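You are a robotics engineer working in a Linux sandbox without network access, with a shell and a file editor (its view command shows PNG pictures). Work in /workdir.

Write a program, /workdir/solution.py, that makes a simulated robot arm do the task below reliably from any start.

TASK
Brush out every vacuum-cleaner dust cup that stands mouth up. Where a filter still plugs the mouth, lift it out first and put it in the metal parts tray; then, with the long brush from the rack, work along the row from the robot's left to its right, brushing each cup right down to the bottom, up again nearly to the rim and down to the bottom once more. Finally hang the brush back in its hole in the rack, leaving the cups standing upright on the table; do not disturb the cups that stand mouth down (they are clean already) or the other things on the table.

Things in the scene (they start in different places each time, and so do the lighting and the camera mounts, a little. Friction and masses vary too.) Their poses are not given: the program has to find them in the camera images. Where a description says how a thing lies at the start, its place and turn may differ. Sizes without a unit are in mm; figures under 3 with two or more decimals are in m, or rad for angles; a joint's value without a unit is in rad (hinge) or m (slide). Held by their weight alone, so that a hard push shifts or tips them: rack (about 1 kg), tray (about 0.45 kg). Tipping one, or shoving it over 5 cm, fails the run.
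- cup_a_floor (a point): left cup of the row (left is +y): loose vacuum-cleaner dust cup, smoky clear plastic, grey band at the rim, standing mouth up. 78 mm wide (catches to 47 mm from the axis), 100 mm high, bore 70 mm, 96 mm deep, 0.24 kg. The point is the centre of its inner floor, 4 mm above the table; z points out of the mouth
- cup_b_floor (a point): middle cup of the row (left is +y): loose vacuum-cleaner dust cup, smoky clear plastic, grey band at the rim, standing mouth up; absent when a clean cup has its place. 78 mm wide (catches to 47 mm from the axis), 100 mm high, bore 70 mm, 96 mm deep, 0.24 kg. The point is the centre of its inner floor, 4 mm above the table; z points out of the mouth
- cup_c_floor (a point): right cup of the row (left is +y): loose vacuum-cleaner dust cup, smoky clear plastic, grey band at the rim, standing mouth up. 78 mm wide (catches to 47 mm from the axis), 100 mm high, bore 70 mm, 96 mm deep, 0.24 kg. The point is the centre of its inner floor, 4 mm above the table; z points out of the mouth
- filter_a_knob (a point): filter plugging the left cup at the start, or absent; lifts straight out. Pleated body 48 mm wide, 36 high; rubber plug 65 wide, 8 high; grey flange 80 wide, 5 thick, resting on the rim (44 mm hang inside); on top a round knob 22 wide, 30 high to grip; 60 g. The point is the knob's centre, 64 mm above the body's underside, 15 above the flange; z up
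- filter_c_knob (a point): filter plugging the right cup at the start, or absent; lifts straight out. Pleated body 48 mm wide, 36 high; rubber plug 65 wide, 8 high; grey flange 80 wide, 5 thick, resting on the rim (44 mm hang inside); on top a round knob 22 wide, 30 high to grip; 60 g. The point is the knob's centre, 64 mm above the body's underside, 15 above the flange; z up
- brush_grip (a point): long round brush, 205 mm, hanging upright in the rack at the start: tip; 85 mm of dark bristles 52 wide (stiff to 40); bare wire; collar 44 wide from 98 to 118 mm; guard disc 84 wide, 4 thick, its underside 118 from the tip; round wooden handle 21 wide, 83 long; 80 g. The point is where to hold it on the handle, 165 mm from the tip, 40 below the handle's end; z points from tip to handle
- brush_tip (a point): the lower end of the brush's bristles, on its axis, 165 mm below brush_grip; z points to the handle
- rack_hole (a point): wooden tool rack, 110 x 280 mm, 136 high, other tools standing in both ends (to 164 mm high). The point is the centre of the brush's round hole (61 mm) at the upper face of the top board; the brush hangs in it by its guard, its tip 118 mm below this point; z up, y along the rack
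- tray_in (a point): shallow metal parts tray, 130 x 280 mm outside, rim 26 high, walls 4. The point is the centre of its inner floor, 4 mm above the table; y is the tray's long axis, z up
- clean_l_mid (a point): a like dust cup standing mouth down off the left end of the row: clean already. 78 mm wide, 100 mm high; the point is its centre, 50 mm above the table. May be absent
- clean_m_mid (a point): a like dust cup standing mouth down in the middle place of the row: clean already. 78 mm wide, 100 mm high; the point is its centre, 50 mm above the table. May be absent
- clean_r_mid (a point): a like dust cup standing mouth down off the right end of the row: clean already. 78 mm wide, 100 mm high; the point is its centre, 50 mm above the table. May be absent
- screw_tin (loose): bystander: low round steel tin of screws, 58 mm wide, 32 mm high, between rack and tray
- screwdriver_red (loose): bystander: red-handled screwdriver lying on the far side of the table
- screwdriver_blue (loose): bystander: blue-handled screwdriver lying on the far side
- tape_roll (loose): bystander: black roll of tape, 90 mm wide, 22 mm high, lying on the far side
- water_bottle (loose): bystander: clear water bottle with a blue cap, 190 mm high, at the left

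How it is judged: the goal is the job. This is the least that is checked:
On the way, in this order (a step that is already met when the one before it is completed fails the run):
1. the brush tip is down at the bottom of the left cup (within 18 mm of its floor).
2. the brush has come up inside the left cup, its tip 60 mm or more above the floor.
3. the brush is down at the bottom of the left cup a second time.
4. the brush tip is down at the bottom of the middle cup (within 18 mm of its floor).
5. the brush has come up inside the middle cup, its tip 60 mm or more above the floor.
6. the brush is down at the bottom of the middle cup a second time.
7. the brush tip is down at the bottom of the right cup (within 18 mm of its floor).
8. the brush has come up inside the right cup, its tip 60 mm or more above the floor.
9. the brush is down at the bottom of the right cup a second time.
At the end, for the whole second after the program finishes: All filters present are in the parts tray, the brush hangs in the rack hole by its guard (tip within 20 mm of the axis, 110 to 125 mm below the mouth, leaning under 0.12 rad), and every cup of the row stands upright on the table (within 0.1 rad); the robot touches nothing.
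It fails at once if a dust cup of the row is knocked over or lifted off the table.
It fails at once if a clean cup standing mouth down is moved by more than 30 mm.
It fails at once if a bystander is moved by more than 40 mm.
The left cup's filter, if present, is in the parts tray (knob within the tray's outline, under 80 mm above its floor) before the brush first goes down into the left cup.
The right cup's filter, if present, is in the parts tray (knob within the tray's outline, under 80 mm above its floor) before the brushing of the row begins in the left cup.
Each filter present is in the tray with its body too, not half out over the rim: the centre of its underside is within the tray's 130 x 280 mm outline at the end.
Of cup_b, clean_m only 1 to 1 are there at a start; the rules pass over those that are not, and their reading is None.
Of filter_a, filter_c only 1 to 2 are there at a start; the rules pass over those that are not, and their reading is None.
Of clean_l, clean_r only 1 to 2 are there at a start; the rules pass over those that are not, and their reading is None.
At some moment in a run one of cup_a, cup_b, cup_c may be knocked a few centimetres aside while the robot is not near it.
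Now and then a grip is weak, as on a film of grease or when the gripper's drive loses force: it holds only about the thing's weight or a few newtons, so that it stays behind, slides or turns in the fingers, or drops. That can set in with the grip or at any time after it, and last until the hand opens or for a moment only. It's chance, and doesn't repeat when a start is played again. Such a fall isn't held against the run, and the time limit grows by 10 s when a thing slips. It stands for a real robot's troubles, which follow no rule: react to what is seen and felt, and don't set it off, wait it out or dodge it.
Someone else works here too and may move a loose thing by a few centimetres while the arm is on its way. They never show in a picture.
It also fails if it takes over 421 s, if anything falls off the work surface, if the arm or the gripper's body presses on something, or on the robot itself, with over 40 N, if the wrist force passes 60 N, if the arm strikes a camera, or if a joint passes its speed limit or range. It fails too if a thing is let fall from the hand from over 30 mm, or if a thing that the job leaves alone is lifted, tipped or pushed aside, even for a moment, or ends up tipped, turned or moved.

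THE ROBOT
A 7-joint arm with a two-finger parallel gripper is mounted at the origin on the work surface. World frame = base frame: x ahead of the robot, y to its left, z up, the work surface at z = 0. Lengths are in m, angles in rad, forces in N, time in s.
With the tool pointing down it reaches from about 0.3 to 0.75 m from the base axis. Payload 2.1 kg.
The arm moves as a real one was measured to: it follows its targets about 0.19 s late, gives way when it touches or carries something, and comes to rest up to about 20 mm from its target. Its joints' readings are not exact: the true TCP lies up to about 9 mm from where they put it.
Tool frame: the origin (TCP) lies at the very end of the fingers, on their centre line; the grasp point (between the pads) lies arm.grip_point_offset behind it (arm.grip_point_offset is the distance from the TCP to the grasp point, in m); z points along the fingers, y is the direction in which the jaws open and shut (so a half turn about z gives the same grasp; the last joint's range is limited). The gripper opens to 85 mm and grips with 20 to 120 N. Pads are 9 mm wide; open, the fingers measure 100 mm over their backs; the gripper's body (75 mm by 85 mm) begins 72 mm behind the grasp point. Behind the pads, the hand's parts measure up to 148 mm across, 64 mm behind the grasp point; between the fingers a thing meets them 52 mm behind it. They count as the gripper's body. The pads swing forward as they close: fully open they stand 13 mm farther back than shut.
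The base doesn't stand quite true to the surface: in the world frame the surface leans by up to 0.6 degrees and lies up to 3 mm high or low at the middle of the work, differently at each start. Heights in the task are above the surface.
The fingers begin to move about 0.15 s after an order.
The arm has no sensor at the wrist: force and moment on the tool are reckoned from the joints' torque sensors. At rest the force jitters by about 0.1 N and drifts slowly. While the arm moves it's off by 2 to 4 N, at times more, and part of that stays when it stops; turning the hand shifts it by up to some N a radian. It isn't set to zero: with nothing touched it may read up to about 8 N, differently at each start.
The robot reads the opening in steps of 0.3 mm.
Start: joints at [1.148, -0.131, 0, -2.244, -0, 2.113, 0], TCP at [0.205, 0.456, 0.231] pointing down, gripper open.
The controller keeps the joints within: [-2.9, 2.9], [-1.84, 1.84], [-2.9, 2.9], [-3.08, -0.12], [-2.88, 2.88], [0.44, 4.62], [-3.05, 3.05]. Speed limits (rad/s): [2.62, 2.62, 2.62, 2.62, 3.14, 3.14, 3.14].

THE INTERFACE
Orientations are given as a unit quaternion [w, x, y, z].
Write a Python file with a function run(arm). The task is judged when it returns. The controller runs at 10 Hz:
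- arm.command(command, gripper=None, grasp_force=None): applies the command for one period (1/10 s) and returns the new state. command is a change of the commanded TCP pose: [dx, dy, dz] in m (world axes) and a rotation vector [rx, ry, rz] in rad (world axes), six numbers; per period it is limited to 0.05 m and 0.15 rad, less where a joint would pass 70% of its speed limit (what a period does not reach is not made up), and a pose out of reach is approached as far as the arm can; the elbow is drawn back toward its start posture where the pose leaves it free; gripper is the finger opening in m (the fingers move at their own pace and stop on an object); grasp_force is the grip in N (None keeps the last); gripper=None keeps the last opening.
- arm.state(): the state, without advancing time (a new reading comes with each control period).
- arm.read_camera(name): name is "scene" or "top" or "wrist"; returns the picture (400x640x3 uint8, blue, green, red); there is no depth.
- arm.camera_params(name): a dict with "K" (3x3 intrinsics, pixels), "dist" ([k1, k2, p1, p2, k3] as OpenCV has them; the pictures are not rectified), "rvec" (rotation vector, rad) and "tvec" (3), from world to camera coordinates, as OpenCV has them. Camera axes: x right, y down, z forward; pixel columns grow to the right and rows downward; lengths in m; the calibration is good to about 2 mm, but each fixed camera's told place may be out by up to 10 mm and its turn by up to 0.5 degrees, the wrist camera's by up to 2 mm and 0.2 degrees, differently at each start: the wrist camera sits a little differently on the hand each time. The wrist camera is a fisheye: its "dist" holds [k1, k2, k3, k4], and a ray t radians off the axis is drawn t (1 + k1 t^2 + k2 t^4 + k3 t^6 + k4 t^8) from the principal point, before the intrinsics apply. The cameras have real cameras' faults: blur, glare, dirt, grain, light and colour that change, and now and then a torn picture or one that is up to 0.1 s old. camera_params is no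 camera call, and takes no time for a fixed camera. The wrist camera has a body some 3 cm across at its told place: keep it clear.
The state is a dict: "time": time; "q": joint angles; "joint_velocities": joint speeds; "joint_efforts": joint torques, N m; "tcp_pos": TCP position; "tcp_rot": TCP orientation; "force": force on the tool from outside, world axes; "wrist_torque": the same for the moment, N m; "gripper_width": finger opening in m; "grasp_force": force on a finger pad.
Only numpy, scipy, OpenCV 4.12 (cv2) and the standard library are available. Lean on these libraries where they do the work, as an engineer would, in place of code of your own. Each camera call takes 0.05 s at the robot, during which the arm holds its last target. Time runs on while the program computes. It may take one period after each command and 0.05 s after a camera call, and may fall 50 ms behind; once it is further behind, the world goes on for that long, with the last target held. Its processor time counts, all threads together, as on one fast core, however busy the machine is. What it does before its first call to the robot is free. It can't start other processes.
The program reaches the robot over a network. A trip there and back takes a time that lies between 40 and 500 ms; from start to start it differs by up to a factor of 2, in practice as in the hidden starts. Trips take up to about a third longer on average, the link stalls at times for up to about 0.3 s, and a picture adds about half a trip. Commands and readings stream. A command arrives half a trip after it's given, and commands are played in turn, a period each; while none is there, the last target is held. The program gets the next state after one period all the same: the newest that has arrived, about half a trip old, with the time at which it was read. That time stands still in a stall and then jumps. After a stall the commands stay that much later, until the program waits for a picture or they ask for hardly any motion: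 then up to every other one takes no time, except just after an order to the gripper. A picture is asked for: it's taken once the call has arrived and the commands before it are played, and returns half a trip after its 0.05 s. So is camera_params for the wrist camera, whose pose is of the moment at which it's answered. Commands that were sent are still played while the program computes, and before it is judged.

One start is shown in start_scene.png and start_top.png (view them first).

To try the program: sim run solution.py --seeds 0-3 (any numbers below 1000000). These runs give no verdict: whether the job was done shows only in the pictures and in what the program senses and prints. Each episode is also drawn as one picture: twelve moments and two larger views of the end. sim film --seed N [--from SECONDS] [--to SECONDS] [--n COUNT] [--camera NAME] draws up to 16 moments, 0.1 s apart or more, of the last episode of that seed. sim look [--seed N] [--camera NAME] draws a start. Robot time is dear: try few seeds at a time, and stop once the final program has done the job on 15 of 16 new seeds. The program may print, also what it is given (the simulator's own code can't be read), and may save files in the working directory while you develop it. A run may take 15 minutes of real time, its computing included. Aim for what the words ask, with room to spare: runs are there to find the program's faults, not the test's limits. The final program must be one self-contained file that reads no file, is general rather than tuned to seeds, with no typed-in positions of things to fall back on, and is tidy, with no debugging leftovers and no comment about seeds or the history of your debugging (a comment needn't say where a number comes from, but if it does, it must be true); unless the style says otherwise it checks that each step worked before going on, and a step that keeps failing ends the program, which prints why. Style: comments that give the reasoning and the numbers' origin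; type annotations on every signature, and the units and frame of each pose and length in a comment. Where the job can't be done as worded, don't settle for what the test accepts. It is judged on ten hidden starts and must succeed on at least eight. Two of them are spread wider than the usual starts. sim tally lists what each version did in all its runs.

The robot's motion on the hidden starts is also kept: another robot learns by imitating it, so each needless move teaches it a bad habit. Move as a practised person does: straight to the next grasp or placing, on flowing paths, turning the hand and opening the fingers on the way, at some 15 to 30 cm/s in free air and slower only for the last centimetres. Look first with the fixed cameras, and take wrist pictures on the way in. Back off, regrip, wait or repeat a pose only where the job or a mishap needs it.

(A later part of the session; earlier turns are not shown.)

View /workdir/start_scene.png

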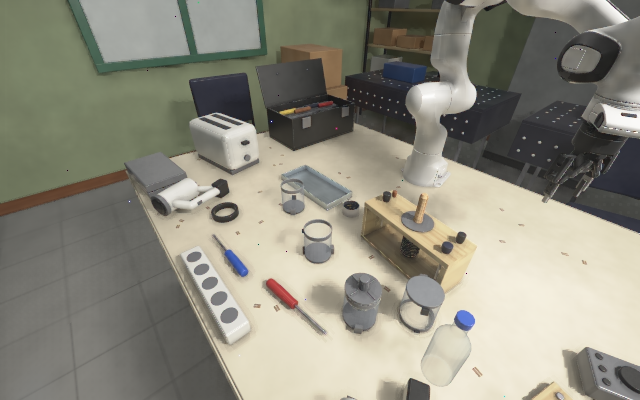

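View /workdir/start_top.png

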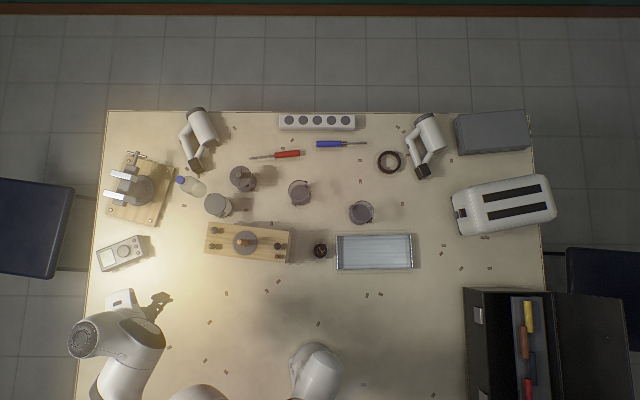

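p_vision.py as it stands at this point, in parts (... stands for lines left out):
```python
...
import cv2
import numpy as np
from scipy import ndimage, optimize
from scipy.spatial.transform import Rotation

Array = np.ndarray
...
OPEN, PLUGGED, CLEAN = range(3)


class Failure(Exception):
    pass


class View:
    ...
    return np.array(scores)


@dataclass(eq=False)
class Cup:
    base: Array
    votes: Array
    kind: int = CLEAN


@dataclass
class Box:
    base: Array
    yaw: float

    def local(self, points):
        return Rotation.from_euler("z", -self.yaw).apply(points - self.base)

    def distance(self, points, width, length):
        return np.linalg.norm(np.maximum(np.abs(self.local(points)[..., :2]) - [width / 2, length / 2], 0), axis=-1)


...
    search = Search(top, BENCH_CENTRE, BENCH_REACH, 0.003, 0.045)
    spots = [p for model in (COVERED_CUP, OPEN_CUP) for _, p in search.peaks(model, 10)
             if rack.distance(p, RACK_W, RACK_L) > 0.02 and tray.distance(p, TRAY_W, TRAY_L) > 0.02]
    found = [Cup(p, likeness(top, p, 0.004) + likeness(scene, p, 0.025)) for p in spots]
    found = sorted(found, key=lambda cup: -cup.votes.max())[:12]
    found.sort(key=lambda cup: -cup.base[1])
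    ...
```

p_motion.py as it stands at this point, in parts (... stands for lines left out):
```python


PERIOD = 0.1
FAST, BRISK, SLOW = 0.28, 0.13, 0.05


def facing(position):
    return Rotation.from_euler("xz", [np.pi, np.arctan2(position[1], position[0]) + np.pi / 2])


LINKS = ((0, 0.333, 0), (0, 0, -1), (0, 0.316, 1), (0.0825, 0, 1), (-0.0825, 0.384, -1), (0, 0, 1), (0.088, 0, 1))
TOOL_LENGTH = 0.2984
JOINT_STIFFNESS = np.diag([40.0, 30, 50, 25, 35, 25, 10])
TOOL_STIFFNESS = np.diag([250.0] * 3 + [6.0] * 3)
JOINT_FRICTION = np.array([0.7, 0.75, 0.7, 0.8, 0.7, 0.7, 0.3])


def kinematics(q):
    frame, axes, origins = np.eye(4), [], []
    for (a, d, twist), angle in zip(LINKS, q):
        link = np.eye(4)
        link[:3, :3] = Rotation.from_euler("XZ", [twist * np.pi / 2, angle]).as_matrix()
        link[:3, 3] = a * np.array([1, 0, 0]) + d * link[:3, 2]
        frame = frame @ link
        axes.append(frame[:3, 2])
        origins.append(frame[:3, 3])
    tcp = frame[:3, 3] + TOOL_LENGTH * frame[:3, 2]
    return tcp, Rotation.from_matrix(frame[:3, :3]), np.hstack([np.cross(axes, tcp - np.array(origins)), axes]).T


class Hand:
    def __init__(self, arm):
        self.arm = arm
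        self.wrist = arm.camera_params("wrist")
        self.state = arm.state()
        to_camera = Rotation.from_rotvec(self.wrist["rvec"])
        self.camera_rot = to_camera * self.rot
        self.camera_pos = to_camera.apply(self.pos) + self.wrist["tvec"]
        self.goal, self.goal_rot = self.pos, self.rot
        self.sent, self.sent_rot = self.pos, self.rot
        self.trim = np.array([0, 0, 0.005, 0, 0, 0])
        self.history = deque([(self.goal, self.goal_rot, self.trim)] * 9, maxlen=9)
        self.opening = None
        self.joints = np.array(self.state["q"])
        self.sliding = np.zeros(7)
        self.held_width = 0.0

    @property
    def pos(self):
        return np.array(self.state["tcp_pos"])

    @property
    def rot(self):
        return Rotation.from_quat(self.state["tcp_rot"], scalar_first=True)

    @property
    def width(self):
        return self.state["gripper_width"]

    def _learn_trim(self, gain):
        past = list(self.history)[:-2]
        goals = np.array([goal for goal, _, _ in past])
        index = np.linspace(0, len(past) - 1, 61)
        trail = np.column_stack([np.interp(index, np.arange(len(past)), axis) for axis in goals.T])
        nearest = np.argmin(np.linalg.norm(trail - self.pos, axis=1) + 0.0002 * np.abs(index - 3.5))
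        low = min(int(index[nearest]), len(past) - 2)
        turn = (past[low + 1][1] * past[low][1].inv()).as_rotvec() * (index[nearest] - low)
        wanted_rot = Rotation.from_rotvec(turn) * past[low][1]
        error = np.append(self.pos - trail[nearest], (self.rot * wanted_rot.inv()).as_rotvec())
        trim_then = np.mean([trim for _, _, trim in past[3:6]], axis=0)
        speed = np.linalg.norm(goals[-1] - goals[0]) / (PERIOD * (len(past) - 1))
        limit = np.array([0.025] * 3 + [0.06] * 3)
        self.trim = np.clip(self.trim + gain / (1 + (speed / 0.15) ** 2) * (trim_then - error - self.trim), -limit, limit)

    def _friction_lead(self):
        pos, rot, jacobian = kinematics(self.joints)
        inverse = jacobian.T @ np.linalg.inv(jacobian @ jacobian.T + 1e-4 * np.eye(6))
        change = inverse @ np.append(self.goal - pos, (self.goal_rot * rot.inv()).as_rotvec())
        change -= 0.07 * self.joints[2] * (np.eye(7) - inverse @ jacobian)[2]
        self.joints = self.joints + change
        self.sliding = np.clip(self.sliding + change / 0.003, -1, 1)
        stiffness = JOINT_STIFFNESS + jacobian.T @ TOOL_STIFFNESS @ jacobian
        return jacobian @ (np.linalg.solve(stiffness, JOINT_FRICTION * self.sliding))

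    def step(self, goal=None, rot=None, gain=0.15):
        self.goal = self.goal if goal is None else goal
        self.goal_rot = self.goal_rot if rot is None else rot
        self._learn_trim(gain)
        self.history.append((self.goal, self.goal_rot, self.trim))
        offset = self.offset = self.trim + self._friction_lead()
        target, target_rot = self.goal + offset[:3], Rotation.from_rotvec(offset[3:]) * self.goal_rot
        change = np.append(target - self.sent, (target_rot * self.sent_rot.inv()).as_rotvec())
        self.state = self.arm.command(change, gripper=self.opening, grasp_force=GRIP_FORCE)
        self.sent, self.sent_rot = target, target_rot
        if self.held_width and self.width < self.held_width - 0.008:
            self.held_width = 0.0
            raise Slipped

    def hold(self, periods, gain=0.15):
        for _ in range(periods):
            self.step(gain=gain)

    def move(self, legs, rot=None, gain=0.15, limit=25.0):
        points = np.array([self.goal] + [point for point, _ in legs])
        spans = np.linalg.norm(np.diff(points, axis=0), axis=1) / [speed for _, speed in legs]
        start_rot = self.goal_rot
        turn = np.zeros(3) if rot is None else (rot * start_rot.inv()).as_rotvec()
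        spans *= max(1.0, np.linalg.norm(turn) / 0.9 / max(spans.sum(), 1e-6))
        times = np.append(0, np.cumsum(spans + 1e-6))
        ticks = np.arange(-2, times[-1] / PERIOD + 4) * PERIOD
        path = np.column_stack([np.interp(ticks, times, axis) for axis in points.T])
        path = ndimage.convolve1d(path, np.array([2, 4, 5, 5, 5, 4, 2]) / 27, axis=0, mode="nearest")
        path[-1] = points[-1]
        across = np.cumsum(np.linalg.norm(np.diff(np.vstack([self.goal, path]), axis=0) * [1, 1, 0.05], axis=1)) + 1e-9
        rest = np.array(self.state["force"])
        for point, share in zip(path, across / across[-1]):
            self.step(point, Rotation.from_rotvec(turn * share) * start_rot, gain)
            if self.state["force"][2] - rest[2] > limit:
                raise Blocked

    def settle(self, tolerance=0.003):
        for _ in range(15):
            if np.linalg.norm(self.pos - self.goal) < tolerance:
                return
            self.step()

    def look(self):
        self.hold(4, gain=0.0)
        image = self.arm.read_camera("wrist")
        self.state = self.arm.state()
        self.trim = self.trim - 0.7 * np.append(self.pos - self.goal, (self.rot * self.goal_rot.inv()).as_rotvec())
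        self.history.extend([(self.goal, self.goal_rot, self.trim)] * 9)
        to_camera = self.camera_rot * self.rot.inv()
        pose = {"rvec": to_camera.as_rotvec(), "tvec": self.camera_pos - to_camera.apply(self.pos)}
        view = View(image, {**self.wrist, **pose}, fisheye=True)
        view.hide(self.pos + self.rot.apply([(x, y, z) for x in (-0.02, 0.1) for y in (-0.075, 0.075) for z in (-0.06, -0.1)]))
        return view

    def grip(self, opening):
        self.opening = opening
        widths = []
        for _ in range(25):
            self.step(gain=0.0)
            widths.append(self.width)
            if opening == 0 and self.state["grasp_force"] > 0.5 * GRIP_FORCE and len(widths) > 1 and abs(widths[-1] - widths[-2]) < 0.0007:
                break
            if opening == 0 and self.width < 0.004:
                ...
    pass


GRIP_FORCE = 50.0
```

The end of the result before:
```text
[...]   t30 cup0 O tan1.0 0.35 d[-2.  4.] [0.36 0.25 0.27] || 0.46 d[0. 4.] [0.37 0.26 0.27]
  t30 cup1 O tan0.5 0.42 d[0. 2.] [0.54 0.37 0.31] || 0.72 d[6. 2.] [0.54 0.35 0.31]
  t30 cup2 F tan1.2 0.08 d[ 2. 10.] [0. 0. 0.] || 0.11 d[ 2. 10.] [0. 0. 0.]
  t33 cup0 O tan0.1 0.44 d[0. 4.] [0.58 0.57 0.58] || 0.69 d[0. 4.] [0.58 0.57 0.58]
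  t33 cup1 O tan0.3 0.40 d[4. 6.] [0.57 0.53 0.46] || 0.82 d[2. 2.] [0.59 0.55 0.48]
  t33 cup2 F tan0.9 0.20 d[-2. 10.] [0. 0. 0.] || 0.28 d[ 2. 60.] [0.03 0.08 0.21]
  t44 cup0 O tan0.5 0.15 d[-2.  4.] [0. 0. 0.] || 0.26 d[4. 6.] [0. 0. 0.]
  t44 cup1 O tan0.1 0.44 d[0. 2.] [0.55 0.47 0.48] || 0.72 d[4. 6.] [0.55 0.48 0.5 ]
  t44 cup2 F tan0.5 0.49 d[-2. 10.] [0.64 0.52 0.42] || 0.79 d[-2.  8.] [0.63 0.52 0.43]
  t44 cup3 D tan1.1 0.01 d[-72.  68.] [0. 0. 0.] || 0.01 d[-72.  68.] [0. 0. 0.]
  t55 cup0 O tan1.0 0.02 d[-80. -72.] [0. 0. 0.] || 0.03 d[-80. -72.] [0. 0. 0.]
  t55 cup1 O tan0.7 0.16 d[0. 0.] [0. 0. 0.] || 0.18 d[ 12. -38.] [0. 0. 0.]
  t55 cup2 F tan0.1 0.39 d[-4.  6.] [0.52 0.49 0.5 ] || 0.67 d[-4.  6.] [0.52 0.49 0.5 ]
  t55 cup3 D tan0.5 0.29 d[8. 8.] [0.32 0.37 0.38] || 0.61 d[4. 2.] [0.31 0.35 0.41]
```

```bash
cd /workdir; python3 - <<'E'
s=open('p_vision.py').read()
s=s.replace('''    base: Array
    votes: Array
    kind: int = CLEAN
''','''    base: Array
    cover: int
    openness: float
    brushed: bool = False

    @property
    def kind(self):
        return OPEN if self.openness > 0 else self.cover
''')
a=s.index('    found = [Cup(p');
s=s[:a]+'''    found = [(p, likeness(top, p, 0.004) + likeness(scene, p, 0.025)) for p in spots]
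    found = sorted(found, key=lambda spot: -spot[1].max())[:12]
    found.sort(key=lambda spot: -spot[0][1])
    best, row, kinds = -np.inf, (), ()
    for count in (4, 5):
        for some in itertools.combinations(found, count):
            if min(apart(a[0], b[0]) for a, b in itertools.combinations(some, 2)) < 0.07:
                continue
            for pattern in (pattern for pattern in ROWS if len(pattern) == count):
                total = sum(votes[kind] - 0.72 for (_, votes), kind in zip(some, pattern))
                if total > best:
                    best, row, kinds = total, some, pattern
    if not row or rack_score < 0.5 or tray_score < 0.35 or min(votes.max() for _, votes in row) < 0.5:
        raise Setback("the fixed cameras do not show the rack, the tray and the row of cups")
    first = int(kinds[0] == CLEAN)
    cups = []
    for place, ((base, votes), kind) in enumerate(zip(row, kinds), -first):
        margin = max(0.02, abs(openness(votes))) if 0 <= place <= 2 else np.inf
        cups.append(Cup(base, PLUGGED if place in (0, 2) else CLEAN, margin if kind == OPEN else -margin))
    return rack, tray, cups
'''
s=s.replace('''class Failure(Exception):
    pass
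''','''class Setback(Exception):
    pass


def apart(a, b):
    return np.linalg.norm((a - b)[..., :2], axis=-1)
''')
s=s.replace('''@dataclass(eq=False)
class Cup''','''def openness(votes):
    return float(votes[OPEN] - max(votes[PLUGGED], votes[CLEAN]))


@dataclass(eq=False)
class Cup''')
open('p_vision.py','w').write(s)

s=open('p_motion.py').read()
k=s[s.index('LINKS ='):s.index('class Hand:')]
open('p_motion.py','w').write('''

PERIOD = 0.1
FAST, BRISK, SLOW, CREEP = 0.28, 0.15, 0.06, 0.035
GRIP_FORCE = 50.0
JOINT_OFFSETS = np.array([0.0, 0.008, 0.002, 0.001, 0.025, -0.013, -0.007])
'''+k+'''def facing(position):
    return Rotation.from_euler("xz", [np.pi, np.arctan2(position[1], position[0]) + np.pi / 2])


def gap(pos, rot, from_pos, from_rot):
    return np.append(pos - from_pos, (rot * from_rot.inv()).as_rotvec())


class Slipped(Setback):
    pass


class Blocked(Setback):
    pass


class Hand:
    def __init__(self, arm):
        self.arm = arm
        self.lens = arm.camera_params("wrist")
        self._take(arm.state())
        self.sent = np.array(self.state["tcp_pos"])
        self.sent_rot = Rotation.from_quat(self.state["tcp_rot"], scalar_first=True)
        to_camera = Rotation.from_rotvec(self.lens["rvec"])
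        self.camera_rot = to_camera * self.sent_rot
        self.camera_pos = to_camera.apply(self.sent) + self.lens["tvec"]
        self.goal, self.goal_rot = self.pos, self.rot
        self.joints = self.state["q"] + JOINT_OFFSETS
        self.sliding = np.zeros(7)
        self.trim = np.array([0, 0, 0.005, 0, 0, 0])
        self.history = deque([(self.goal, self.goal_rot, self.trim)] * 9, maxlen=9)
        self.free_force = self.force
        self.opening = None
        self.held_width = 0.0

    def _take(self, state):
        self.state = state
        self.pos, self.rot, _ = kinematics(state["q"] + JOINT_OFFSETS)
        self.force = np.array(state["force"])
        self.width = state["gripper_width"]

    def _learn_trim(self, gain):
        goals, rots, trims = zip(*list(self.history)[:-2])
        index = np.linspace(0, len(goals) - 1, 61)
        trail = np.column_stack([np.interp(index, range(len(goals)), axis) for axis in np.transpose(goals)])
        nearest = np.argmin(np.linalg.norm(trail - self.pos, axis=1) + 0.0002 * np.abs(index - 3.5))
        wanted_rot = Slerp(range(len(rots)), Rotation.concatenate(rots))(index[nearest])
        needed = np.mean(trims[3:6], axis=0) - gap(self.pos, self.rot, trail[nearest], wanted_rot)
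        speed = np.linalg.norm(goals[-1] - goals[0]) / (PERIOD * (len(goals) - 1))
        limit = np.repeat([0.025, 0.06], 3)
        self.trim = np.clip(self.trim + gain / (1 + (speed / 0.15) ** 2) * (needed - self.trim), -limit, limit)

    def _feed_forward(self):
        pos, rot, jacobian = kinematics(self.joints)
        inverse = jacobian.T @ np.linalg.inv(jacobian @ jacobian.T + 1e-4 * np.eye(6))
        change = inverse @ gap(self.goal, self.goal_rot, pos, rot)
        change -= 0.07 * self.joints[2] * (np.eye(7) - inverse @ jacobian)[2]
        self.joints = self.joints + change
        self.sliding = np.clip(self.sliding + change / 0.003, -1, 1)
        stiffness = JOINT_STIFFNESS + jacobian.T @ TOOL_STIFFNESS @ jacobian
        return jacobian @ (np.linalg.solve(stiffness, JOINT_FRICTION * self.sliding) - JOINT_OFFSETS)

    def step(self, gain=FREE):
        self._learn_trim(gain)
        self.history.append((self.goal, self.goal_rot, self.trim))
        offset = self.offset = self.trim + self._feed_forward()
        target, target_rot = self.goal + offset[:3], Rotation.from_rotvec(offset[3:]) * self.goal_rot
        change = gap(target, target_rot, self.sent, self.sent_rot)
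        self._take(self.arm.command(change, gripper=self.opening, grasp_force=GRIP_FORCE))
        self.sent, self.sent_rot = target, target_rot
        if self.width < self.held_width - 0.008:
            self.held_width = 0.0
            raise Slipped("the fingers have lost what they held")

    def hold(self, periods, gain=FROZEN):
        for _ in range(periods):
            self.step(gain)

    def move(self, legs, rot=None, pressing=False):
        points = np.array([self.goal] + [point for point, _ in legs])
        spans = np.linalg.norm(np.diff(points, axis=0), axis=1) / [speed for _, speed in legs]
        start_rot = self.goal_rot
        turn = np.zeros(3) if rot is None else (rot * start_rot.inv()).as_rotvec()
        spans *= max(1.0, np.linalg.norm(turn) / 0.9 / max(spans.sum(), 1e-6))
        times = np.append(0, np.cumsum(spans + 1e-6))
        ticks = np.arange(-2, times[-1] / PERIOD + 4) * PERIOD
        path = np.column_stack([np.interp(ticks, times, axis) for axis in points.T])
        path = ndimage.convolve1d(path, np.array([2, 4, 5, 5, 5, 4, 2]) / 27, axis=0, mode="nearest")
        across = np.cumsum(np.linalg.norm(np.diff(path, axis=0, prepend=points[:1]) * [1, 1, 0.05], axis=1)) + 1e-9
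        self.highest = self.pos[2]
        for point, share in zip(path, across / across[-1]):
            self.goal, self.goal_rot = point, Rotation.from_rotvec(turn * share) * start_rot
            sinking = self.goal[2] < self.pos[2] - 0.012
            self.step(SIDEWAYS if pressing or self.push > 4 else FREE)
            self.highest = max(self.highest, self.pos[2])
            if (sinking and self.push > (10 if pressing else 14)) or np.linalg.norm(self.force - self.free_force) > 28:
                self.goal = self.pos
                raise Blocked("the hand has met something in its way")

    @property
    def push(self):
        return self.force[2] - self.free_force[2]

    def settle(self):
        for _ in range(12):
            if apart(self.pos, self.goal) < 0.003 and (self.pos[2] - self.goal[2] < 0.004 or self.push > 4):
                return
            self.step(SIDEWAYS if self.push > 4 else FREE)

    def picture(self):
        image = self.arm.read_camera("wrist")
        self._take(self.arm.state())
        to_camera = self.camera_rot * self.rot.inv()
        pose = {"rvec": to_camera.as_rotvec(), "tvec": self.camera_pos - to_camera.apply(self.pos)}
        view = View(image, {**self.lens, **pose}, fisheye=True)
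        view.hide(self.pos + self.rot.apply(list(itertools.product((-0.02, 0.1), (-0.075, 0.075), (-0.06, -0.1)))))
        return view

    def look(self):
        self.hold(4)
        view = self.picture()
        self.free_force = self.force
        self.trim = self.trim - 0.7 * gap(self.pos, self.rot, self.goal, self.goal_rot)
        self.history.extend([(self.goal, self.goal_rot, self.trim)] * 9)
        return view

    def close(self):
        self.opening = 0.0
        for _ in range(25):
            before = self.width
            self.step(FROZEN)
            if self.width < 0.004 or (self.state["grasp_force"] > 0.5 * GRIP_FORCE and before - self.width < 0.001):
                break
        return self.width

    def release(self, opening):
        self.held_width, self.opening = 0.0, opening
        self.hold(4)
''')
s=open('p_motion.py').read()
s=s.replace('GRIP_FORCE = 50.0\n','GRIP_FORCE = 50.0\nFREE = np.full(6, 0.15)\nSIDEWAYS = FREE * [1, 1, 0, 1, 1, 1]\nFROZEN = np.zeros(6)\n')
open('p_motion.py','w').write(s)
s=open('p_vision.py').read().replace('import Rotation','import Rotation, Slerp');open('p_vision.py','w').write(s)
E
cat > p_task.py <<'E'


JAWS, JAWS_TO_LET_GO = 0.055, 0.042
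FLANGE_Z = CUP_H + FLANGE_T / 2
GUARD_Z = RACK_H + GUARD_T / 2
GUARD_TO_END = GUARD_TO_TIP + GUARD_T / 2


def beside(target, distance):
    return target + facing(target).apply([distance, 0, 0])


class Job:
    def __init__(self, arm):
        self.arm = arm
        self.hand = None
        self.rack, self.tray, self.cups = survey(self.fixed("top"), self.fixed("scene"))
        self.hand = Hand(arm)
        self.surface = 0.0
        self.holding_brush = False
        self.placed = []
        self.exit = []
        print([(c.base[:2], c.kind, round(c.openness, 2)) for c in self.cups], self.rack.base, self.tray.base)

    def fixed(self, name):
        return View(self.arm.read_camera(name), self.arm.camera_params(name))

    def skyline(self, points, radius):
        things = [(apart(points, cup.base) - 0.047, CUP_H + (FLANGE_T + KNOB_H) * (cup.kind == PLUGGED))
                  for cup in self.cups]
        things += [(apart(points, spot) - FLANGE_R, 0.085) for spot in self.placed]
        things.append((self.rack.distance(points, RACK_W, RACK_L), RACK_TOOLS_H))
        if not self.holding_brush:
            things.append((apart(points, self.rack.base) - 0.011, RACK_H - GUARD_TO_TIP + BRUSH_L))
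        return np.max([np.where(distance < radius + 0.025, top, 0.035) for distance, top in things], axis=0)

    def travel(self, end, below=0.0, radius=0.04, rot=None):
        legs, self.exit = self.exit, []
        start = legs[-1][0] if legs else self.hand.goal
        share = np.linspace(0, 1, 41)
        line = start + share[:, None] * (end - start)
        line[:, 2] = np.maximum(self.skyline(line, radius) + below + 0.03, line[:, 2])
        corners = [0]
        while corners[-1] < len(line) - 1:
            at = corners[-1]
            slopes = (line[at + 1:, 2] - line[at, 2]) / (share[at + 1:] - share[at])
            corners.append(at + 1 + np.flatnonzero(slopes > slopes.max() - 1e-9)[-1])
        self.hand.move(legs + [(point, FAST) for point in line[corners]], facing(end) if rot is None else rot)

    def set_down(self, legs, contact, rot=None, leeway=0.012):
        hand = self.hand
        try:
            hand.move(legs + [(contact + 0.012 * UP, BRISK), (contact - 0.005 * UP, CREEP)], rot, pressing=True)
        except Blocked:
            if hand.pos[2] > contact[2] + leeway:
                raise

    def find_cup(self, view, cup, model, reach=0.09):
        others = np.array([other.base for other in self.cups if other is not cup])
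        peaks = Search(view, cup.base * [1, 1, 0] + self.surface * UP, reach, 0.002, 0.045).peaks(model, 4, 0.02)
        peaks = [peak for peak in peaks if apart(others, peak[1]).min() > 0.05]
        return max(peaks, key=lambda peak: peak[0] - apart(peak[1], cup.base), default=(0.0, cup.base))

    def refresh(self, view, but=None):
        for cup in self.cups:
            slant = apart(cup.base, view.eye) / (view.eye[2] - CUP_H)
            if cup is but or cup.brushed or not 0.25 < slant < 0.9:
                continue
            model, least = (OPEN_CUP, 0.3) if cup.kind == OPEN else (COVERED_CUP, 0.42)
            score, base = self.find_cup(view, cup, model, 0.03 if cup.kind == CLEAN else 0.09)
            votes = likeness(view, base, 0.004) if score > 0.6 * least else np.zeros(3)
            if votes.max() > 0.35:
                cup.openness += openness(votes)
                if score > least:
                    if apart(cup.base, base) > 0.02: print("  moved", cup.base, base, score, votes)
                    cup.base = base

    def find_box(self, view, box, model):
        yaws = box.yaw + np.radians(np.arange(-9, 10, 1.5))
        score, base, yaw = Search(view, box.base * [1, 1, 0] + self.surface * UP, 0.05, 0.003, 0.16).turned(model, yaws)
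        base, share = snap(view, model(yaw), base, 0.0)
        print("  box", round(score, 2), round(share, 2), base - box.base, yaw)
        return Box(base, yaw) if score > 0.3 else box

    def pinch(self, grasp, clear):
        hand = self.hand
        above = np.append(grasp[:2], min(hand.goal[2], grasp[2] + clear + 0.03))
        hand.move([(above, BRISK), (grasp + 0.015 * UP, BRISK), (grasp, SLOW)], facing(grasp))
        hand.settle()
        e = hand.pos - grasp
        self.exit = [(grasp + (clear + 0.015) * UP, BRISK)]
        width = hand.close()
        print("  pinch", e, round(width, 4), round(hand.push, 1), round(hand.state["grasp_force"]))
        if not 0.015 < width < 0.027:
            hand.release(JAWS)
            raise Setback(f"the fingers closed to {width * 1000:.0f} mm, not on the handle or knob")
        hand.held_width = width

    def clear_filter(self, cup):
        hand = self.hand
        hand.opening = JAWS
        self.travel(beside(cup.base, 0.02) * [1, 1, 0] + 0.195 * UP)
        view = hand.look()
        score, base = self.find_cup(view, cup, [circle(FLANGE_R, FLANGE_Z, (0.5, 0.5))])
        flange, share = snap(view, FLANGE, base + FLANGE_Z * UP, 0.006)
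        votes = likeness(view, base, 0.003)
        print("filter", round(score, 2), round(share, 2), flange, votes)
        if score < 0.4 or share < 0.4:
            raise Setback("the filter is not to be seen on its cup")
        cup.base = flange - FLANGE_Z * UP
        if openness(votes) > 0.02:
            cup.openness = 1.0
            return
        self.surface = cup.base[2]
        self.refresh(view, cup)
        self.pinch(flange + 0.009 * UP, 0.03)
        hang = hand.pos[2] - flange[2] + FLANGE_T / 2 + FILTER_BELOW
        cup.openness = np.inf
        self.exit = [(hand.goal + 0.015 * UP, 0.08), (hand.goal + 0.07 * UP, BRISK)]
        more = any(other.kind == PLUGGED for other in self.cups)
        side = -0.05 if self.placed else 0.05 if more else 0.0

        def spot():
            return self.tray.base * [1, 1, 0] + Rotation.from_euler("z", self.tray.yaw).apply([0, side, self.surface])

        self.travel(spot() + 0.13 * UP, hang, FLANGE_R)
        view = hand.look()
        view.hide(hand.pos + ring(FLANGE_R + 0.003, -0.009))
        self.tray = self.find_box(view, self.tray, tray_outline)
        contact = spot() + (TRAY_FLOOR + hang) * UP
        self.set_down([(np.append(contact[:2], hand.goal[2] - 0.015), BRISK)], contact, leeway=0.025)
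        hand.hold(2, SIDEWAYS)
        hand.release(JAWS_TO_LET_GO)
        view = hand.picture()
        score, flange = Search(view, contact - (hang - FILTER_BELOW - FLANGE_T / 2) * UP, 0.03, 0.0015, 0.045).peaks(FLANGE)[0]
        print("  placed", round(score, 2), self.tray.local(flange), hand.pos - contact, round(hand.push, 1), hand.width)
        self.placed.append(spot())
        self.exit = [(hand.goal + 0.045 * UP, BRISK)]

    def take_brush(self):
        hand = self.hand
        hand.opening = JAWS
        self.travel(beside(self.rack.base, 0.02) * [1, 1, 0] + 0.255 * UP)
        view = hand.look()
        centre = self.rack.base * [1, 1, 0] + (self.surface + GUARD_Z) * UP
        score, guard = Search(view, centre, 0.06, 0.0015, 0.045).peaks(GUARD)[0]
        guard, share = snap(view, GUARD, guard, 0.006)
        print("guard", round(score, 2), round(share, 2), guard)
        if score < 0.4 or share < 0.4:
            raise Setback("the brush is not to be seen in the rack")
        self.surface = guard[2] - GUARD_Z
        self.rack = self.find_box(view, Box(guard - GUARD_Z * UP, self.rack.yaw), rack_outline)
        self.refresh(view)
        self.pinch(guard + (GRIP_TO_TIP - GUARD_TO_END - self.arm.grip_point_offset) * UP, 0.06)
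        self.holding_brush = True
        self.guard_in_hand = hand.rot.inv().apply(guard - hand.pos) * [1, 0, 1]
        axis = hand.rot.inv().apply(-UP) * [1, 0, 1]
        self.axis_in_hand = axis / np.linalg.norm(axis)
        print("  in hand", self.guard_in_hand, self.axis_in_hand)
        self.exit = [(hand.goal + 0.02 * UP, 0.08), (hand.goal + 0.15 * UP, 0.2)]

    def brush_pose(self, tip):
        rot = facing(tip) * Rotation.align_vectors([0, 0, 1], self.axis_in_hand)[0]
        return tip - rot.apply(self.guard_in_hand + GUARD_TO_END * self.axis_in_hand), rot

    def check_brush(self, view):
        hand = self.hand
        guard, share = snap(view, GUARD, hand.pos + hand.rot.apply(self.guard_in_hand), 0.01)
        print("  held", hand.rot.inv().apply(guard - hand.pos) - self.guard_in_hand, round(share, 2), round(hand.state["grasp_force"]))
        view.hide(guard + np.vstack([ring(GUARD_R + 0.002, 0), ring(0.027, -GUARD_TO_END)]))

    def carry_brush(self, tip):
        end, rot = self.brush_pose(tip)
        self.travel(end, end[2] - tip[2] + 0.005, 0.03, rot)
        view = self.hand.look()
        self.check_brush(view)
        return view

    def dip(self, bottom, depth):
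        end, rot = self.brush_pose(bottom)
        mouth = end + depth * UP
        above = np.append(end[:2], max(mouth[2] + 0.025, self.hand.goal[2] - 0.015))
        legs = [(above, 0.12), (mouth + 0.01 * UP, 0.1), (mouth - 0.015 * UP, SLOW), (mouth - 0.04 * UP, 0.05)]
        self.exit = [(mouth + 0.04 * UP, 0.18)]
        self.set_down(legs, end, rot)
        return end

    def brush_cup(self, cup):
        hand = self.hand
        view = self.carry_brush(beside(cup.base, 0.045) * [1, 1, 0] + (self.surface + 0.138) * UP)
        score, base = self.find_cup(view, cup, OPEN_CUP)
        base, share = snap(view, OPEN_CUP, base, 0.0)
        print("cup", round(score, 2), round(share, 2), base, base - cup.base)
        if score < 0.2:
            raise Setback("the cup is not to be seen")
        cup.base = base
        self.refresh(view, cup)
        floor = self.dip(base + CUP_FLOOR * UP, CUP_H - CUP_FLOOR)
        hand.hold(3, SIDEWAYS)
        view = hand.picture()
        self.check_brush(view)
        print("  bottom", hand.pos - floor, round(hand.push, 1), [(round(s, 2), p - base) for s, p in Search(view, base, 0.09, 0.002, 0.045).peaks(OPEN_CUP, 2, 0.02)])
        if hand.push > 3:
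            self.surface += hand.pos[2] - floor[2]
            floor[2] = hand.pos[2]
        self.set_down([(floor + 0.11 * UP, BRISK)], floor)
        hand.settle()
        print("  again", hand.pos - floor, round(hand.push, 1), "top", hand.highest - floor[2])
        cup.brushed = True

    def hang_brush(self):
        hand = self.hand
        view = self.carry_brush(beside(self.rack.base, 0.045) * [1, 1, 0] + 0.195 * UP)
        self.rack = self.find_box(view, self.rack, rack_outline)
        seat = self.dip(self.rack.base + (RACK_H - GUARD_TO_TIP) * UP, GUARD_TO_TIP)
        hand.hold(2, SIDEWAYS)
        hand.release(JAWS)
        print("  seat", hand.pos - seat, round(hand.push, 1))
        self.holding_brush = False
        self.exit = []
        hand.move([(hand.goal + 0.09 * UP, BRISK)])
        view = hand.look()
        score, guard = Search(view, self.rack.base + GUARD_Z * UP, 0.03, 0.0015, 0.045).peaks(GUARD)[0]
        guard, share = snap(view, GUARD, guard, 0.006)
        print("  hung", round(score, 2), round(share, 2), guard - self.rack.base - GUARD_Z * UP)

    def next_step(self):
        plugged = [cup for cup in self.cups if cup.kind == PLUGGED]
        dirty = [cup for cup in self.cups if cup.kind == OPEN and not cup.brushed]
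        if self.holding_brush and (plugged or not dirty):
            self.hang_brush()
        elif plugged:
            self.clear_filter(plugged[0])
        elif dirty and not self.holding_brush:
            self.take_brush()
        elif dirty:
            self.brush_cup(dirty[0])
        else:
            return False
        return True

    def do(self):
        while self.next_step():
            pass


def run(arm):
    Job(arm).do()
E
cat >> harness.py <<'E'
_do = Job.do
def _do2(self):
    try: _do(self)
    except Setback as e:
        print('SETBACK', repr(e)); self.hand.held_width = 0; self.hand.hold(6); self.hand.picture(); self.fixed('top'); self.fixed('scene')
Job.do = _do2
E
./go.sh 1-8
```

```text
seed 1: ran (61.88 s, 0.58 s of it while the program computed)
  peaks (forces smoothed over 0.04 s; joint_speed as a share of its limit): {'wrist_N': 8.35, 'joint_speed': 0.31}; upsets: ['cup_c knocked at 40.0 s']
  printed:
    [  1.3] [(array([0.692, 0.345]), 2, -inf), (array([0.683, 0.105]), 1, -0.23), (array([0.575, 0.051]), 2, -0.35), (array([ 0.515, -0.12 ]), 1, -0.23)] [ 0.39 -0.15  0.  ] [0.54  0.315 0.   ]
    [  4.9] filter 0.87 0.77 [0.694  0.0968 0.1015] [0.3551 0.5006 0.4838]
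    [  5.0]   moved [ 0.515 -0.12   0.   ] [ 0.531 -0.134 -0.001] 0.5421140193939209 [0.3786 0.4753 0.399 ]
    [  7.3]   pinch [-0.002  -0.0015  0.0025] 0.0197 0.1 50
    [ 10.5]   box 0.7 0.72 [ 0.0101 -0.0129 -0.001 ] 0.0
    [ 13.2]   placed 0.25 [0.0285 0.0245 0.0505] [ 0.      0.0001 -0.0043] -0.3 0.042117
    [ 16.7] filter 0.86 0.94 [ 0.5329 -0.1306  0.1009] [0.4678 0.6087 0.591 ]
    [ 19.2]   pinch [-0.0011 -0.0023 -0.002 ] 0.0194 0.3 49
    [ 22.7]   box 0.44 0.98 [ 0.0002  0.0015 -0.0006] 0.0
    [ 25.5]   placed 0.21 [ 0.015  -0.056   0.0505] [-0.0003 -0.0023 -0.0046] -0.2 0.042117
    [ 29.0] guard 0.96 1.0 [ 0.3974 -0.1628  0.1374]
    [ 29.1]   box 0.74 0.61 [-0.0002 -0.0017  0.    ] 0.12217304763960307
    [ 31.6]   pinch [-0.0001 -0.0001  0.0032] 0.0194 2.3 49
    [ 31.6]   in hand [ 0.0001 -0.      0.0236] [0.0051 0.     1.    ]
    [ 35.6]   held [ 0.0011  0.0001 -0.0033] 0.97 49
    [ 35.6] cup 0.36 0.57 [ 0.693   0.0952 -0.0006] [-0.001  -0.0016  0.0004]
    [ 39.5]   held [ 0.0009  0.0006 -0.001 ] 0.9 49
    [ 39.5]   bottom [-0.0028 -0.0008 -0.0031] 4.4 [(0.14, array([-0.086, -0.05 ,  0.   ])), (0.14, array([-0.004, -0.008,  0.   ]))]
    [ 42.0]   again [-0.0012 -0.0001 -0.0001] 4.6 top 0.09045617426066682
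    [ 45.1]   held [ 0.0014  0.0004 -0.003 ] 0.95 49
    [ 45.1] cup 0.37 0.49 [ 0.4919 -0.0753 -0.0036] [-0.041   0.0533 -0.0031]
    [ 48.8]   held [ 0.0013  0.0004 -0.0022] 0.95 50
    [ 48.8]   bottom [-0.0013 -0.0018  0.0018] 6.6 [(0.17, array([-0.006, -0.006,  0.   ])), (0.08, array([-0.084, -0.09 ,  0.   ]))]
    [ 51.5]   again [-0.0022  0.     -0.0001] 4.1 top 0.09014272326351519
    [ 54.4]   held [ 0.0015  0.0007 -0.0027] 0.9 49
    [ 54.4]   box 0.74 0.68 [ 0.      0.0023 -0.0013] 0.12217304763960307
    [ 58.3]   seat [-0.0011 -0.0008  0.0014] 9.0
    [ 60.5]   hung 0.82 0.88 [-0.0004  0.0005  0.0007]
seed 2: ran (64.83 s, 0.53 s of it while the program computed)
  peaks (forces smoothed over 0.04 s; joint_speed as a share of its limit): {'wrist_N': 9.27, 'joint_speed': 0.39}; upsets: ['tray was moved 19 mm at 10.9 s', 'cup_c knocked at 53.2 s']
  printed:
    [  1.3] [(array([0.575, 0.411]), 2, -inf), (array([0.653, 0.291]), 1, -0.16), (array([0.671, 0.042]), 2, -0.35), (array([ 0.614, -0.075]), 1, -0.19)] [0.5   0.195 0.   ] [ 0.365 -0.235  0.   ]
    [  4.4] filter 0.79 0.72 [0.6391 0.2912 0.1035] [0.4754 0.698  0.5847]
    [  7.5]   pinch [-0.0026 -0.0013 -0.0015] 0.0197 -1.0 50
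    [ 11.8]   box 0.71 0.86 [ 0.0082 -0.0107  0.001 ] -0.11344640137963141
    [ 14.5]   placed 0.23 [-0.0269  0.0213  0.0505] [ 0.0003 -0.0004 -0.0047] -0.4 0.042117
    [ 17.3] filter 0.92 0.8 [ 0.6055 -0.0772  0.1022] [0.5097 0.7254 0.6966]
    [ 20.8]   pinch [-0.0032  0.0017 -0.0011] 0.0194 1.1 49
    [ 24.0]   box 0.48 0.91 [-0.0021  0.0002 -0.0013] -0.08726646259971646
    [ 26.9]   placed 0.24 [-0.0284 -0.0691  0.0505] [ 0.0014  0.0009 -0.0039] 0.3 0.042117
    [ 30.6] guard 0.97 1.0 [0.4896 0.1934 0.137 ]
    [ 30.6]   box 0.72 0.57 [-0.001  -0.0022  0.    ] -0.12217304763960307
    [ 33.3]   pinch [-0.0024 -0.0014 -0.0003] 0.0194 2.1 49
    [ 33.3]   in hand [0.0011 0.     0.0261] [ 0.0021 -0.      1.    ]
    [ 36.7]   held [-0.0003 -0.0013 -0.002 ] 0.88 49
    [ 36.7] cup 0.42 0.6 [ 0.6361  0.2895 -0.001 ] [0.001  0.0003 0.    ]
    [ 40.4]   held [-0.0001 -0.0017 -0.003 ] 0.7 49
    [ 40.4]   bottom [-0.0026  0.0003  0.0008] 0.9 [(0.22, array([ 0.   , -0.008,  0.   ])), (0.08, array([-0.024, -0.068,  0.   ]))]
    [ 44.1]   again [-0.0003 -0.0008  0.0007] 3.3 top 0.09464449848411935
    [ 47.6]   held [-0.     -0.0015 -0.0016] 0.9 49
    [ 47.6] cup 0.4 0.51 [ 0.6017 -0.0751 -0.001 ] [-0.0038  0.002  -0.0007]
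    [ 51.2]   held [ 0.0003 -0.0012 -0.0014] 0.9 49
    [ 51.2]   bottom [-0.0003 -0.0011 -0.0019] 4.1 [(0.22, array([-0.002, -0.008,  0.   ])), (0.07, array([-0.082,  0.056,  0.   ]))]
    [ 53.8]   again [-0.0024  0.0005  0.    ] 5.7 top 0.09036843766919472
    [ 57.4]   held [-0.0001 -0.0012 -0.002 ] 0.9 49
    [ 57.4]   box 0.7 0.89 [-0.0005  0.0008 -0.0019] -0.09599310885968812
    [ 61.2]   seat [-0.0006 -0.0004  0.0018] 6.8
    [ 63.4]   hung 0.82 0.88 [-0.002  -0.0015  0.0016]
seed 3: ran (9.84 s, 0.47 s of it while the program computed)
  peaks (forces smoothed over 0.04 s; joint_speed as a share of its limit): {'wrist_N': 1.33, 'joint_speed': 0.3}; upsets: ['cup_b was moved 25 mm at 4.6 s']
  printed:
    [  2.0] [(array([0.65, 0.33]), 2, -inf), (array([0.671, 0.213]), 1, -0.14), (array([0.707, 0.069]), 0, 0.14), (array([ 0.683, -0.222]), 0, 0.16), (array([ 0.722, -0.504]), 2, -inf)] [ 0.54  -0.285  0.   ] [0.39 0.27 0.  ]
    [  5.7] filter 0.82 0.39 [0.6631 0.2142 0.1167] [0.348  0.5267 0.4253]
    [  5.7] SETBACK Setback('the filter is not to be seen on its cup')
seed 4: ran (66.24 s, 0.48 s of it while the program computed)
  peaks (forces smoothed over 0.04 s; joint_speed as a share of its limit): {'wrist_N': 8.23, 'joint_speed': 0.3}
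  printed:
    [  1.9] [(array([0.578, 0.318]), 2, -inf), (array([0.614, 0.12 ]), 1, -0.22), (array([ 0.62 , -0.018]), 2, -0.44), (array([ 0.635, -0.168]), 1, -0.26), (array([ 0.608, -0.387]), 2, -inf)] [0.44  0.155 0.   ] [ 0.47 -0.26  0.  ]
    [  5.5] filter 0.82 0.91 [0.6159 0.1279 0.1011] [0.4869 0.6815 0.6576]
    [  8.5]   pinch [-0.0024 -0.0009 -0.0014] 0.0197 -2.7 49
    [ 12.2]   box 0.64 0.7 [ 0.0092 -0.0118 -0.0014] -0.04363323129985824
    [ 15.0]   placed 0.5 [0.0015 0.0501 0.0505] [ 0.0029  0.001  -0.0017] 7.6 0.042117
    [ 17.9] filter 0.81 0.95 [ 0.6527 -0.1686  0.1023] [0.5112 0.6881 0.6141]
    [ 21.4]   pinch [-0.0028 -0.0057 -0.0021] 0.0197 1.6 50
    [ 24.4]   box 0.46 0.83 [-0.0019  0.0046  0.0012] -0.04363323129985824
    [ 27.5]   placed 0.44 [ 0.     -0.05    0.0505] [ 0.0003  0.0005 -0.0027] 7.9 0.042117
    [ 31.4] guard 0.91 0.92 [0.4445 0.1642 0.1352]
    [ 31.4]   box 0.72 0.52 [ 0.0001 -0.0069  0.    ] -0.12217304763960307
    [ 34.2]   pinch [-0.0007 -0.0009  0.0033] 0.0194 3.3 49
    [ 34.2]   in hand [-0.0002 -0.      0.0257] [ 0.002 -0.     1.   ]
    [ 37.8]   held [-0.0007 -0.001  -0.001 ] 0.85 52
    [ 37.8] cup 0.46 0.64 [ 0.615   0.1263 -0.0028] [ 0.0012 -0.0016  0.    ]
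    [ 41.7]   held [-0.0003 -0.0007  0.0001] 0.98 53
    [ 41.7]   bottom [-0.0017 -0.0016  0.0026] 5.8 [(0.15, array([ 0.   , -0.008,  0.   ])), (0.05, array([-0.05 , -0.008,  0.   ]))]
    [ 44.4]   again [-0.0025  0.0017 -0.    ] 4.1 top 0.09218191584116103
    [ 47.7]   held [-0.0008 -0.0012 -0.0007] 0.83 52
    [ 47.7] cup 0.45 0.63 [ 0.6512 -0.1679 -0.0003] [-0.0015  0.0007 -0.0001]
    [ 51.6]   held [-0.0011 -0.0012 -0.0002] 0.93 53
    [ 51.6]   bottom [-0.0011  0.0004  0.0001] 6.6 [(0.2, array([-0.004, -0.008,  0.   ])), (0.07, array([ 0.064, -0.018,  0.   ]))]
    [ 54.5]   again [-0.002  -0.0003  0.0001] 4.6 top 0.09045473348367244
    [ 58.6]   held [-0.0006 -0.0008 -0.0004] 0.98 52
    [ 58.6]   box 0.7 0.92 [-0.0015  0.0025  0.0026] -0.09599310885968812
    [ 62.3]   seat [-0.0008 -0.0004  0.0013] 6.0
    [ 64.7]   hung 0.84 0.91 [-0.0017 -0.0011 -0.003 ]
seed 5: ran (64.14 s, 0.53 s of it while the program computed)
  peaks (forces smoothed over 0.04 s; joint_speed as a share of its limit): {'wrist_N': 8.06, 'joint_speed': 0.34}; upsets: ['cup_c knocked at 56.0 s']
  printed:
    [  2.0] [(array([0.605, 0.15 ]), 0, 0.23), (array([0.53 , 0.018]), 0, 0.02), (array([ 0.59 , -0.174]), 1, -0.25), (array([ 0.617, -0.387]), 2, -inf)] [0.405 0.12  0.   ] [ 0.405 -0.185  0.   ]
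    [  6.3] filter 0.9 0.88 [ 0.5891 -0.1672  0.0971] [0.4644 0.6573 0.6711]
    [  9.6]   pinch [-0.0017  0.0022 -0.0009] 0.0197 1.9 50
    [ 12.7]   box 0.51 0.76 [ 0.0117 -0.0031 -0.0054] -0.026179938779914945
    [ 15.6]   placed 0.21 [ 0.0113 -0.0297  0.0505] [ 0.0002 -0.0002 -0.0038] -0.5 0.042117
    [ 19.0] guard 0.96 1.0 [0.4031 0.123  0.1343]
    [ 19.0]   box 0.67 0.59 [-0.001  -0.0033  0.    ] 0.05235987755982989
    [ 21.8]   pinch [-0.0019 -0.0018  0.0022] 0.0194 0.0 49
    [ 21.8]   in hand [0.0002 0.     0.0258] [-0. -0.  1.]
    [ 25.4]   held [-0.001  -0.0013 -0.0023] 0.93 49
    [ 25.4] cup 0.4 0.54 [ 0.6049  0.1538 -0.0037] [ 0.0019 -0.0022  0.    ]
    [ 29.5]   held [-0.0003 -0.0011 -0.0019] 0.82 49
    [ 29.5]   bottom [-0.0009 -0.0014 -0.0003] 3.7 [(0.14, array([ 0.   , -0.008,  0.   ])), (0.09, array([-0.086, -0.09 ,  0.   ]))]
    [ 32.3]   again [-0.0024  0.0002  0.    ] 4.3 top 0.0922516147876612
    [ 35.3]   held [-0.0011 -0.001  -0.0033] 0.8 49
    [ 35.3] cup 0.45 0.54 [ 0.5317  0.0198 -0.0041] [ 0.0017  0.0018 -0.0003]
    [ 39.2]   held [-0.0007 -0.0012 -0.0019] 1.0 49
    [ 39.2]   bottom [-0.0005  0.0008 -0.001 ] 2.7 [(0.17, array([-0.086, -0.088,  0.   ])), (0.14, array([-0.002, -0.01 ,  0.   ]))]
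    [ 42.3]   again [-0.0026 -0.0013 -0.0011] 4.2 top 0.09037738653153785
    [ 45.3]   held [-0.0009 -0.0014 -0.0028] 0.88 49
    [ 45.3] cup 0.4 0.54 [ 0.5877 -0.1662 -0.0041] [0.0006 0.0011 0.    ]
    [ 49.3]   held [-0.001  -0.0014 -0.0022] 0.88 49
    [ 49.3]   bottom [-0.0003  0.0029 -0.0027] 2.9 [(0.16, array([-0.002, -0.006,  0.   ])), (0.07, array([-0.062, -0.056,  0.   ]))]
    [ 52.4]   again [-0.0027 -0.0008 -0.0027] 3.4 top 0.0901442532833509
    [ 56.3]   held [-0.0011 -0.0014 -0.0024] 1.0 49
    [ 56.3]   box 0.61 0.51 [ 0.0049 -0.0011 -0.0003] 0.026179938779914945
    [ 60.2]   seat [-0.0014 -0.0006  0.0002] 6.2
    [ 62.7]   hung 0.85 0.91 [-0.0028 -0.0021 -0.0001]
seed 6: ran (66.09 s, 0.77 s of it while the program computed)
  peaks (forces smoothed over 0.04 s; joint_speed as a share of its limit): {'wrist_N': 7.51, 'joint_speed': 0.32}; upsets: ['cup_a knocked at 19.8 s']
  printed:
    [  1.6] [(array([0.602, 0.222]), 1, -0.27), (array([ 0.62 , -0.039]), 2, -0.44), (array([ 0.638, -0.204]), 1, -0.18), (array([ 0.623, -0.381]), 2, -inf)] [0.415 0.305 0.   ] [ 0.495 -0.275  0.   ]
    [  4.9] filter 0.66 0.78 [0.6    0.2299 0.1035] [0.3987 0.5536 0.502 ]
    [  7.5]   pinch [-0.0012 -0.0019  0.0007] 0.0197 2.4 50
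    [ 11.4]   box 0.61 0.62 [-0.0002  0.0045  0.001 ] -0.05235987755982989
    [ 14.1]   placed 0.4 [0.0015 0.0501 0.0505] [ 0.0017  0.0013 -0.003 ] -1.0 0.042117
    [ 16.9] filter 0.75 0.78 [ 0.6368 -0.1883  0.104 ] [0.4952 0.7015 0.5854]
    [ 20.4]   pinch [-0.0034 -0.0044 -0.0015] 0.0197 2.7 50
    [ 23.3]   box 0.45 0.62 [0.0015 0.0031 0.0005] 0.0
    [ 26.3]   placed 0.36 [ 0.     -0.0485  0.0505] [-0.0006  0.0014 -0.0043] -0.8 0.042117
    [ 30.7] guard 0.81 1.0 [0.4115 0.3076 0.1457]
    [ 30.8]   box 0.74 0.9 [0.0026 0.0032 0.    ] -0.026179938779914945
    [ 30.8]   moved [0.6    0.2299 0.001 ] [0.608  0.2879 0.0077] 0.5055575966835022 [0.7093 0.5601 0.5186]
    [ 33.3]   pinch [-0.0007 -0.0013  0.0008] 0.0194 3.6 49
    [ 33.3]   in hand [ 0.     -0.      0.0255] [ 0.0026 -0.      1.    ]
    [ 36.7]   held [-0.0004 -0.0028 -0.0023] 0.9 49
    [ 36.7] cup 0.39 0.51 [0.6122 0.2881 0.0077] [0.0043 0.0002 0.    ]
    [ 40.6]   held [ 0.0004 -0.0026 -0.0009] 0.88 49
    [ 40.6]   bottom [-0.0007 -0.0007 -0.0019] 2.6 [(0.19, array([ 0.002, -0.006,  0.   ])), (0.08, array([ 0.05 , -0.048,  0.   ]))]
    [ 43.2]   again [-0.0027  0.0005 -0.002 ] 1.6 top 0.09183340132187873
    [ 47.3]   held [-0.0004 -0.0013  0.002 ] 0.68 49
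    [ 47.3] cup 0.36 0.56 [ 0.6333 -0.1891  0.0077] [-0.0035 -0.0008  0.0062]
    [ 51.2]   held [-0.0003 -0.0015  0.0018] 0.85 50
    [ 51.2]   bottom [-0.0013  0.0006 -0.003 ] 7.7 [(0.16, array([-0.004, -0.006,  0.   ])), (0.16, array([ 0.074, -0.09 ,  0.   ]))]
    [ 53.8]   again [-0.0021 -0.      0.0001] 5.2 top 0.08932168342059638
    [ 58.5]   held [ 0.0003 -0.0018  0.0017] 0.98 49
    [ 58.6]   box 0.75 0.74 [ 0.0006 -0.0007 -0.003 ] -0.05235987755982989
    [ 62.4]   seat [-0.0007 -0.0008  0.0028] 6.4
    [ 64.6]   hung 0.76 0.91 [-0.0021 -0.0023  0.0021]
seed 7: ran (63.73 s, 0.7 s of it while the program computed)
  peaks (forces smoothed over 0.04 s; joint_speed as a share of its limit): {'wrist_N': 11.05, 'joint_speed': 0.27}; upsets: ['cup_b knocked at 30.2 s']
  printed:
    [  1.7] [(array([0.629, 0.207]), 0, 0.22), (array([0.605, 0.03 ]), 0, 0.33), (array([ 0.557, -0.273]), 1, -0.2), (array([ 0.596, -0.375]), 2, -inf)] [ 0.41 -0.18  0.  ] [0.445 0.275 0.   ]
    [  6.2] filter 0.87 0.88 [ 0.5556 -0.2669  0.0987] [0.5512 0.76   0.7297]
    [  8.9]   pinch [-0.0021  0.002   0.0005] 0.0197 -1.8 50
    [ 13.4]   box 0.57 0.78 [ 0.0019 -0.     -0.0038] 0.09599310885968812
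    [ 16.0]   placed 0.36 [0.0016 0.0013 0.0505] [ 0.0016 -0.0014 -0.0016] 6.5 0.042117
    [ 19.7] guard 0.99 1.0 [ 0.4079 -0.1779  0.136 ]
    [ 19.7]   box 0.71 0.73 [-0.0004 -0.0005  0.    ] -0.04363323129985824
    [ 22.4]   pinch [-0.002   0.0007  0.0024] 0.0194 1.4 49
    [ 22.4]   in hand [0.0001 0.     0.0257] [ 0.0015 -0.      1.    ]
    [ 26.7]   held [ 0.0008 -0.0005 -0.0026] 0.97 49
    [ 26.7] cup 0.43 0.59 [ 0.6282  0.2141 -0.002 ] [-0.0008  0.0071 -0.002 ]
    [ 30.4]   held [ 0.001  -0.0005 -0.0023] 0.85 50
    [ 30.4]   bottom [-0.0023 -0.0013  0.0034] 10.4 [(0.21, array([ 0.   , -0.008,  0.   ])), (0.09, array([ 0.03 , -0.078,  0.   ]))]
    [ 33.3]   again [-0.0014 -0.0002  0.0002] 5.5 top 0.08959152800484621
    [ 36.1]   held [ 0.0005 -0.001  -0.0039] 0.9 49
    [ 36.1] cup 0.54 0.57 [0.5543 0.0076 0.0014] [-0.0487 -0.0244  0.0034]
    [ 40.2]   held [ 0.0007 -0.0005 -0.0019] 0.82 49
    [ 40.2]   bottom [-0.001  -0.0007 -0.0018] 4.1 [(0.22, array([-0.002, -0.008,  0.   ])), (0.07, array([-0.09 , -0.086,  0.   ]))]
    [ 43.1]   again [-0.0024 -0.0007 -0.    ] 4.3 top 0.09103189637211379
    [ 46.5]   held [ 0.0007 -0.0006 -0.0024] 0.9 49
    [ 46.5] cup 0.43 0.5 [ 0.5551 -0.2636 -0.0004] [-0.0025 -0.0027 -0.0018]
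    [ 50.3]   held [ 0.0006 -0.0005 -0.0015] 0.75 49
    [ 50.3]   bottom [-0.0014  0.0001 -0.0023] 7.1 [(0.21, array([-0.004, -0.008,  0.   ])), (0.12, array([ 0.028, -0.09 ,  0.   ]))]
    [ 52.9]   again [-0.0023 -0.0002  0.0001] 4.1 top 0.09017722091360242
    [ 56.0]   held [ 0.0007 -0.0008 -0.0032] 0.9 49
    [ 56.1]   box 0.7 0.87 [-0.0006  0.0021 -0.0007] -0.04363323129985824
    [ 60.0]   seat [-0.0004  0.0018  0.0005] 8.7
    [ 62.3]   hung 0.86 0.89 [-0.0007  0.0029  0.0002]
seed 8: ran (20.64 s, 0.44 s of it while the program computed)
  peaks (forces smoothed over 0.04 s; joint_speed as a share of its limit): {'wrist_N': 4.58, 'joint_speed': 0.39}; upsets: ['cup_c knocked at 15.6 s']
  printed:
    [  1.8] [(array([0.599, 0.336]), 2, -inf), (array([0.527, 0.114]), 1, -0.13), (array([ 0.692, -0.048]), 0, 0.16), (array([ 0.641, -0.18 ]), 1, -0.24)] [0.365 0.255 0.   ] [ 0.43  -0.115  0.   ]
    [  5.1] filter 0.89 0.94 [0.5279 0.1278 0.1012] [0.4953 0.7054 0.6748]
    [  7.9]   pinch [-0.0005 -0.001   0.0013] 0.0191 2.6 50
    [ 10.9]   box 0.62 0.92 [ 0.002   0.0137 -0.0013] -0.026179938779914945
    [ 13.8]   placed 0.34 [-0.0015  0.0485  0.0505] [-0.0015  0.0006 -0.0028] 0.8 0.042117
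    [ 16.7] filter 0.33 0.72 [ 0.6476 -0.0804  0.0416] [0.0337 0.0387 0.2003]
    [ 16.7] SETBACK Setback('the filter is not to be seen on its cup')
seed 1 drawn, picture: /workdir/pics/film_59_1.png
seed 2 drawn, picture: /workdir/pics/film_59_2.png
seed 3 drawn, picture: /workdir/pics/film_59_3.png
seed 4 drawn, picture: /workdir/pics/film_59_4.png
seed 5 drawn, picture: /workdir/pics/film_59_5.png
seed 6 drawn, picture: /workdir/pics/film_59_6.png
seed 7 drawn, picture: /workdir/pics/film_59_7.png
seed 8 drawn, picture: /workdir/pics/film_59_8.png
8 run
```

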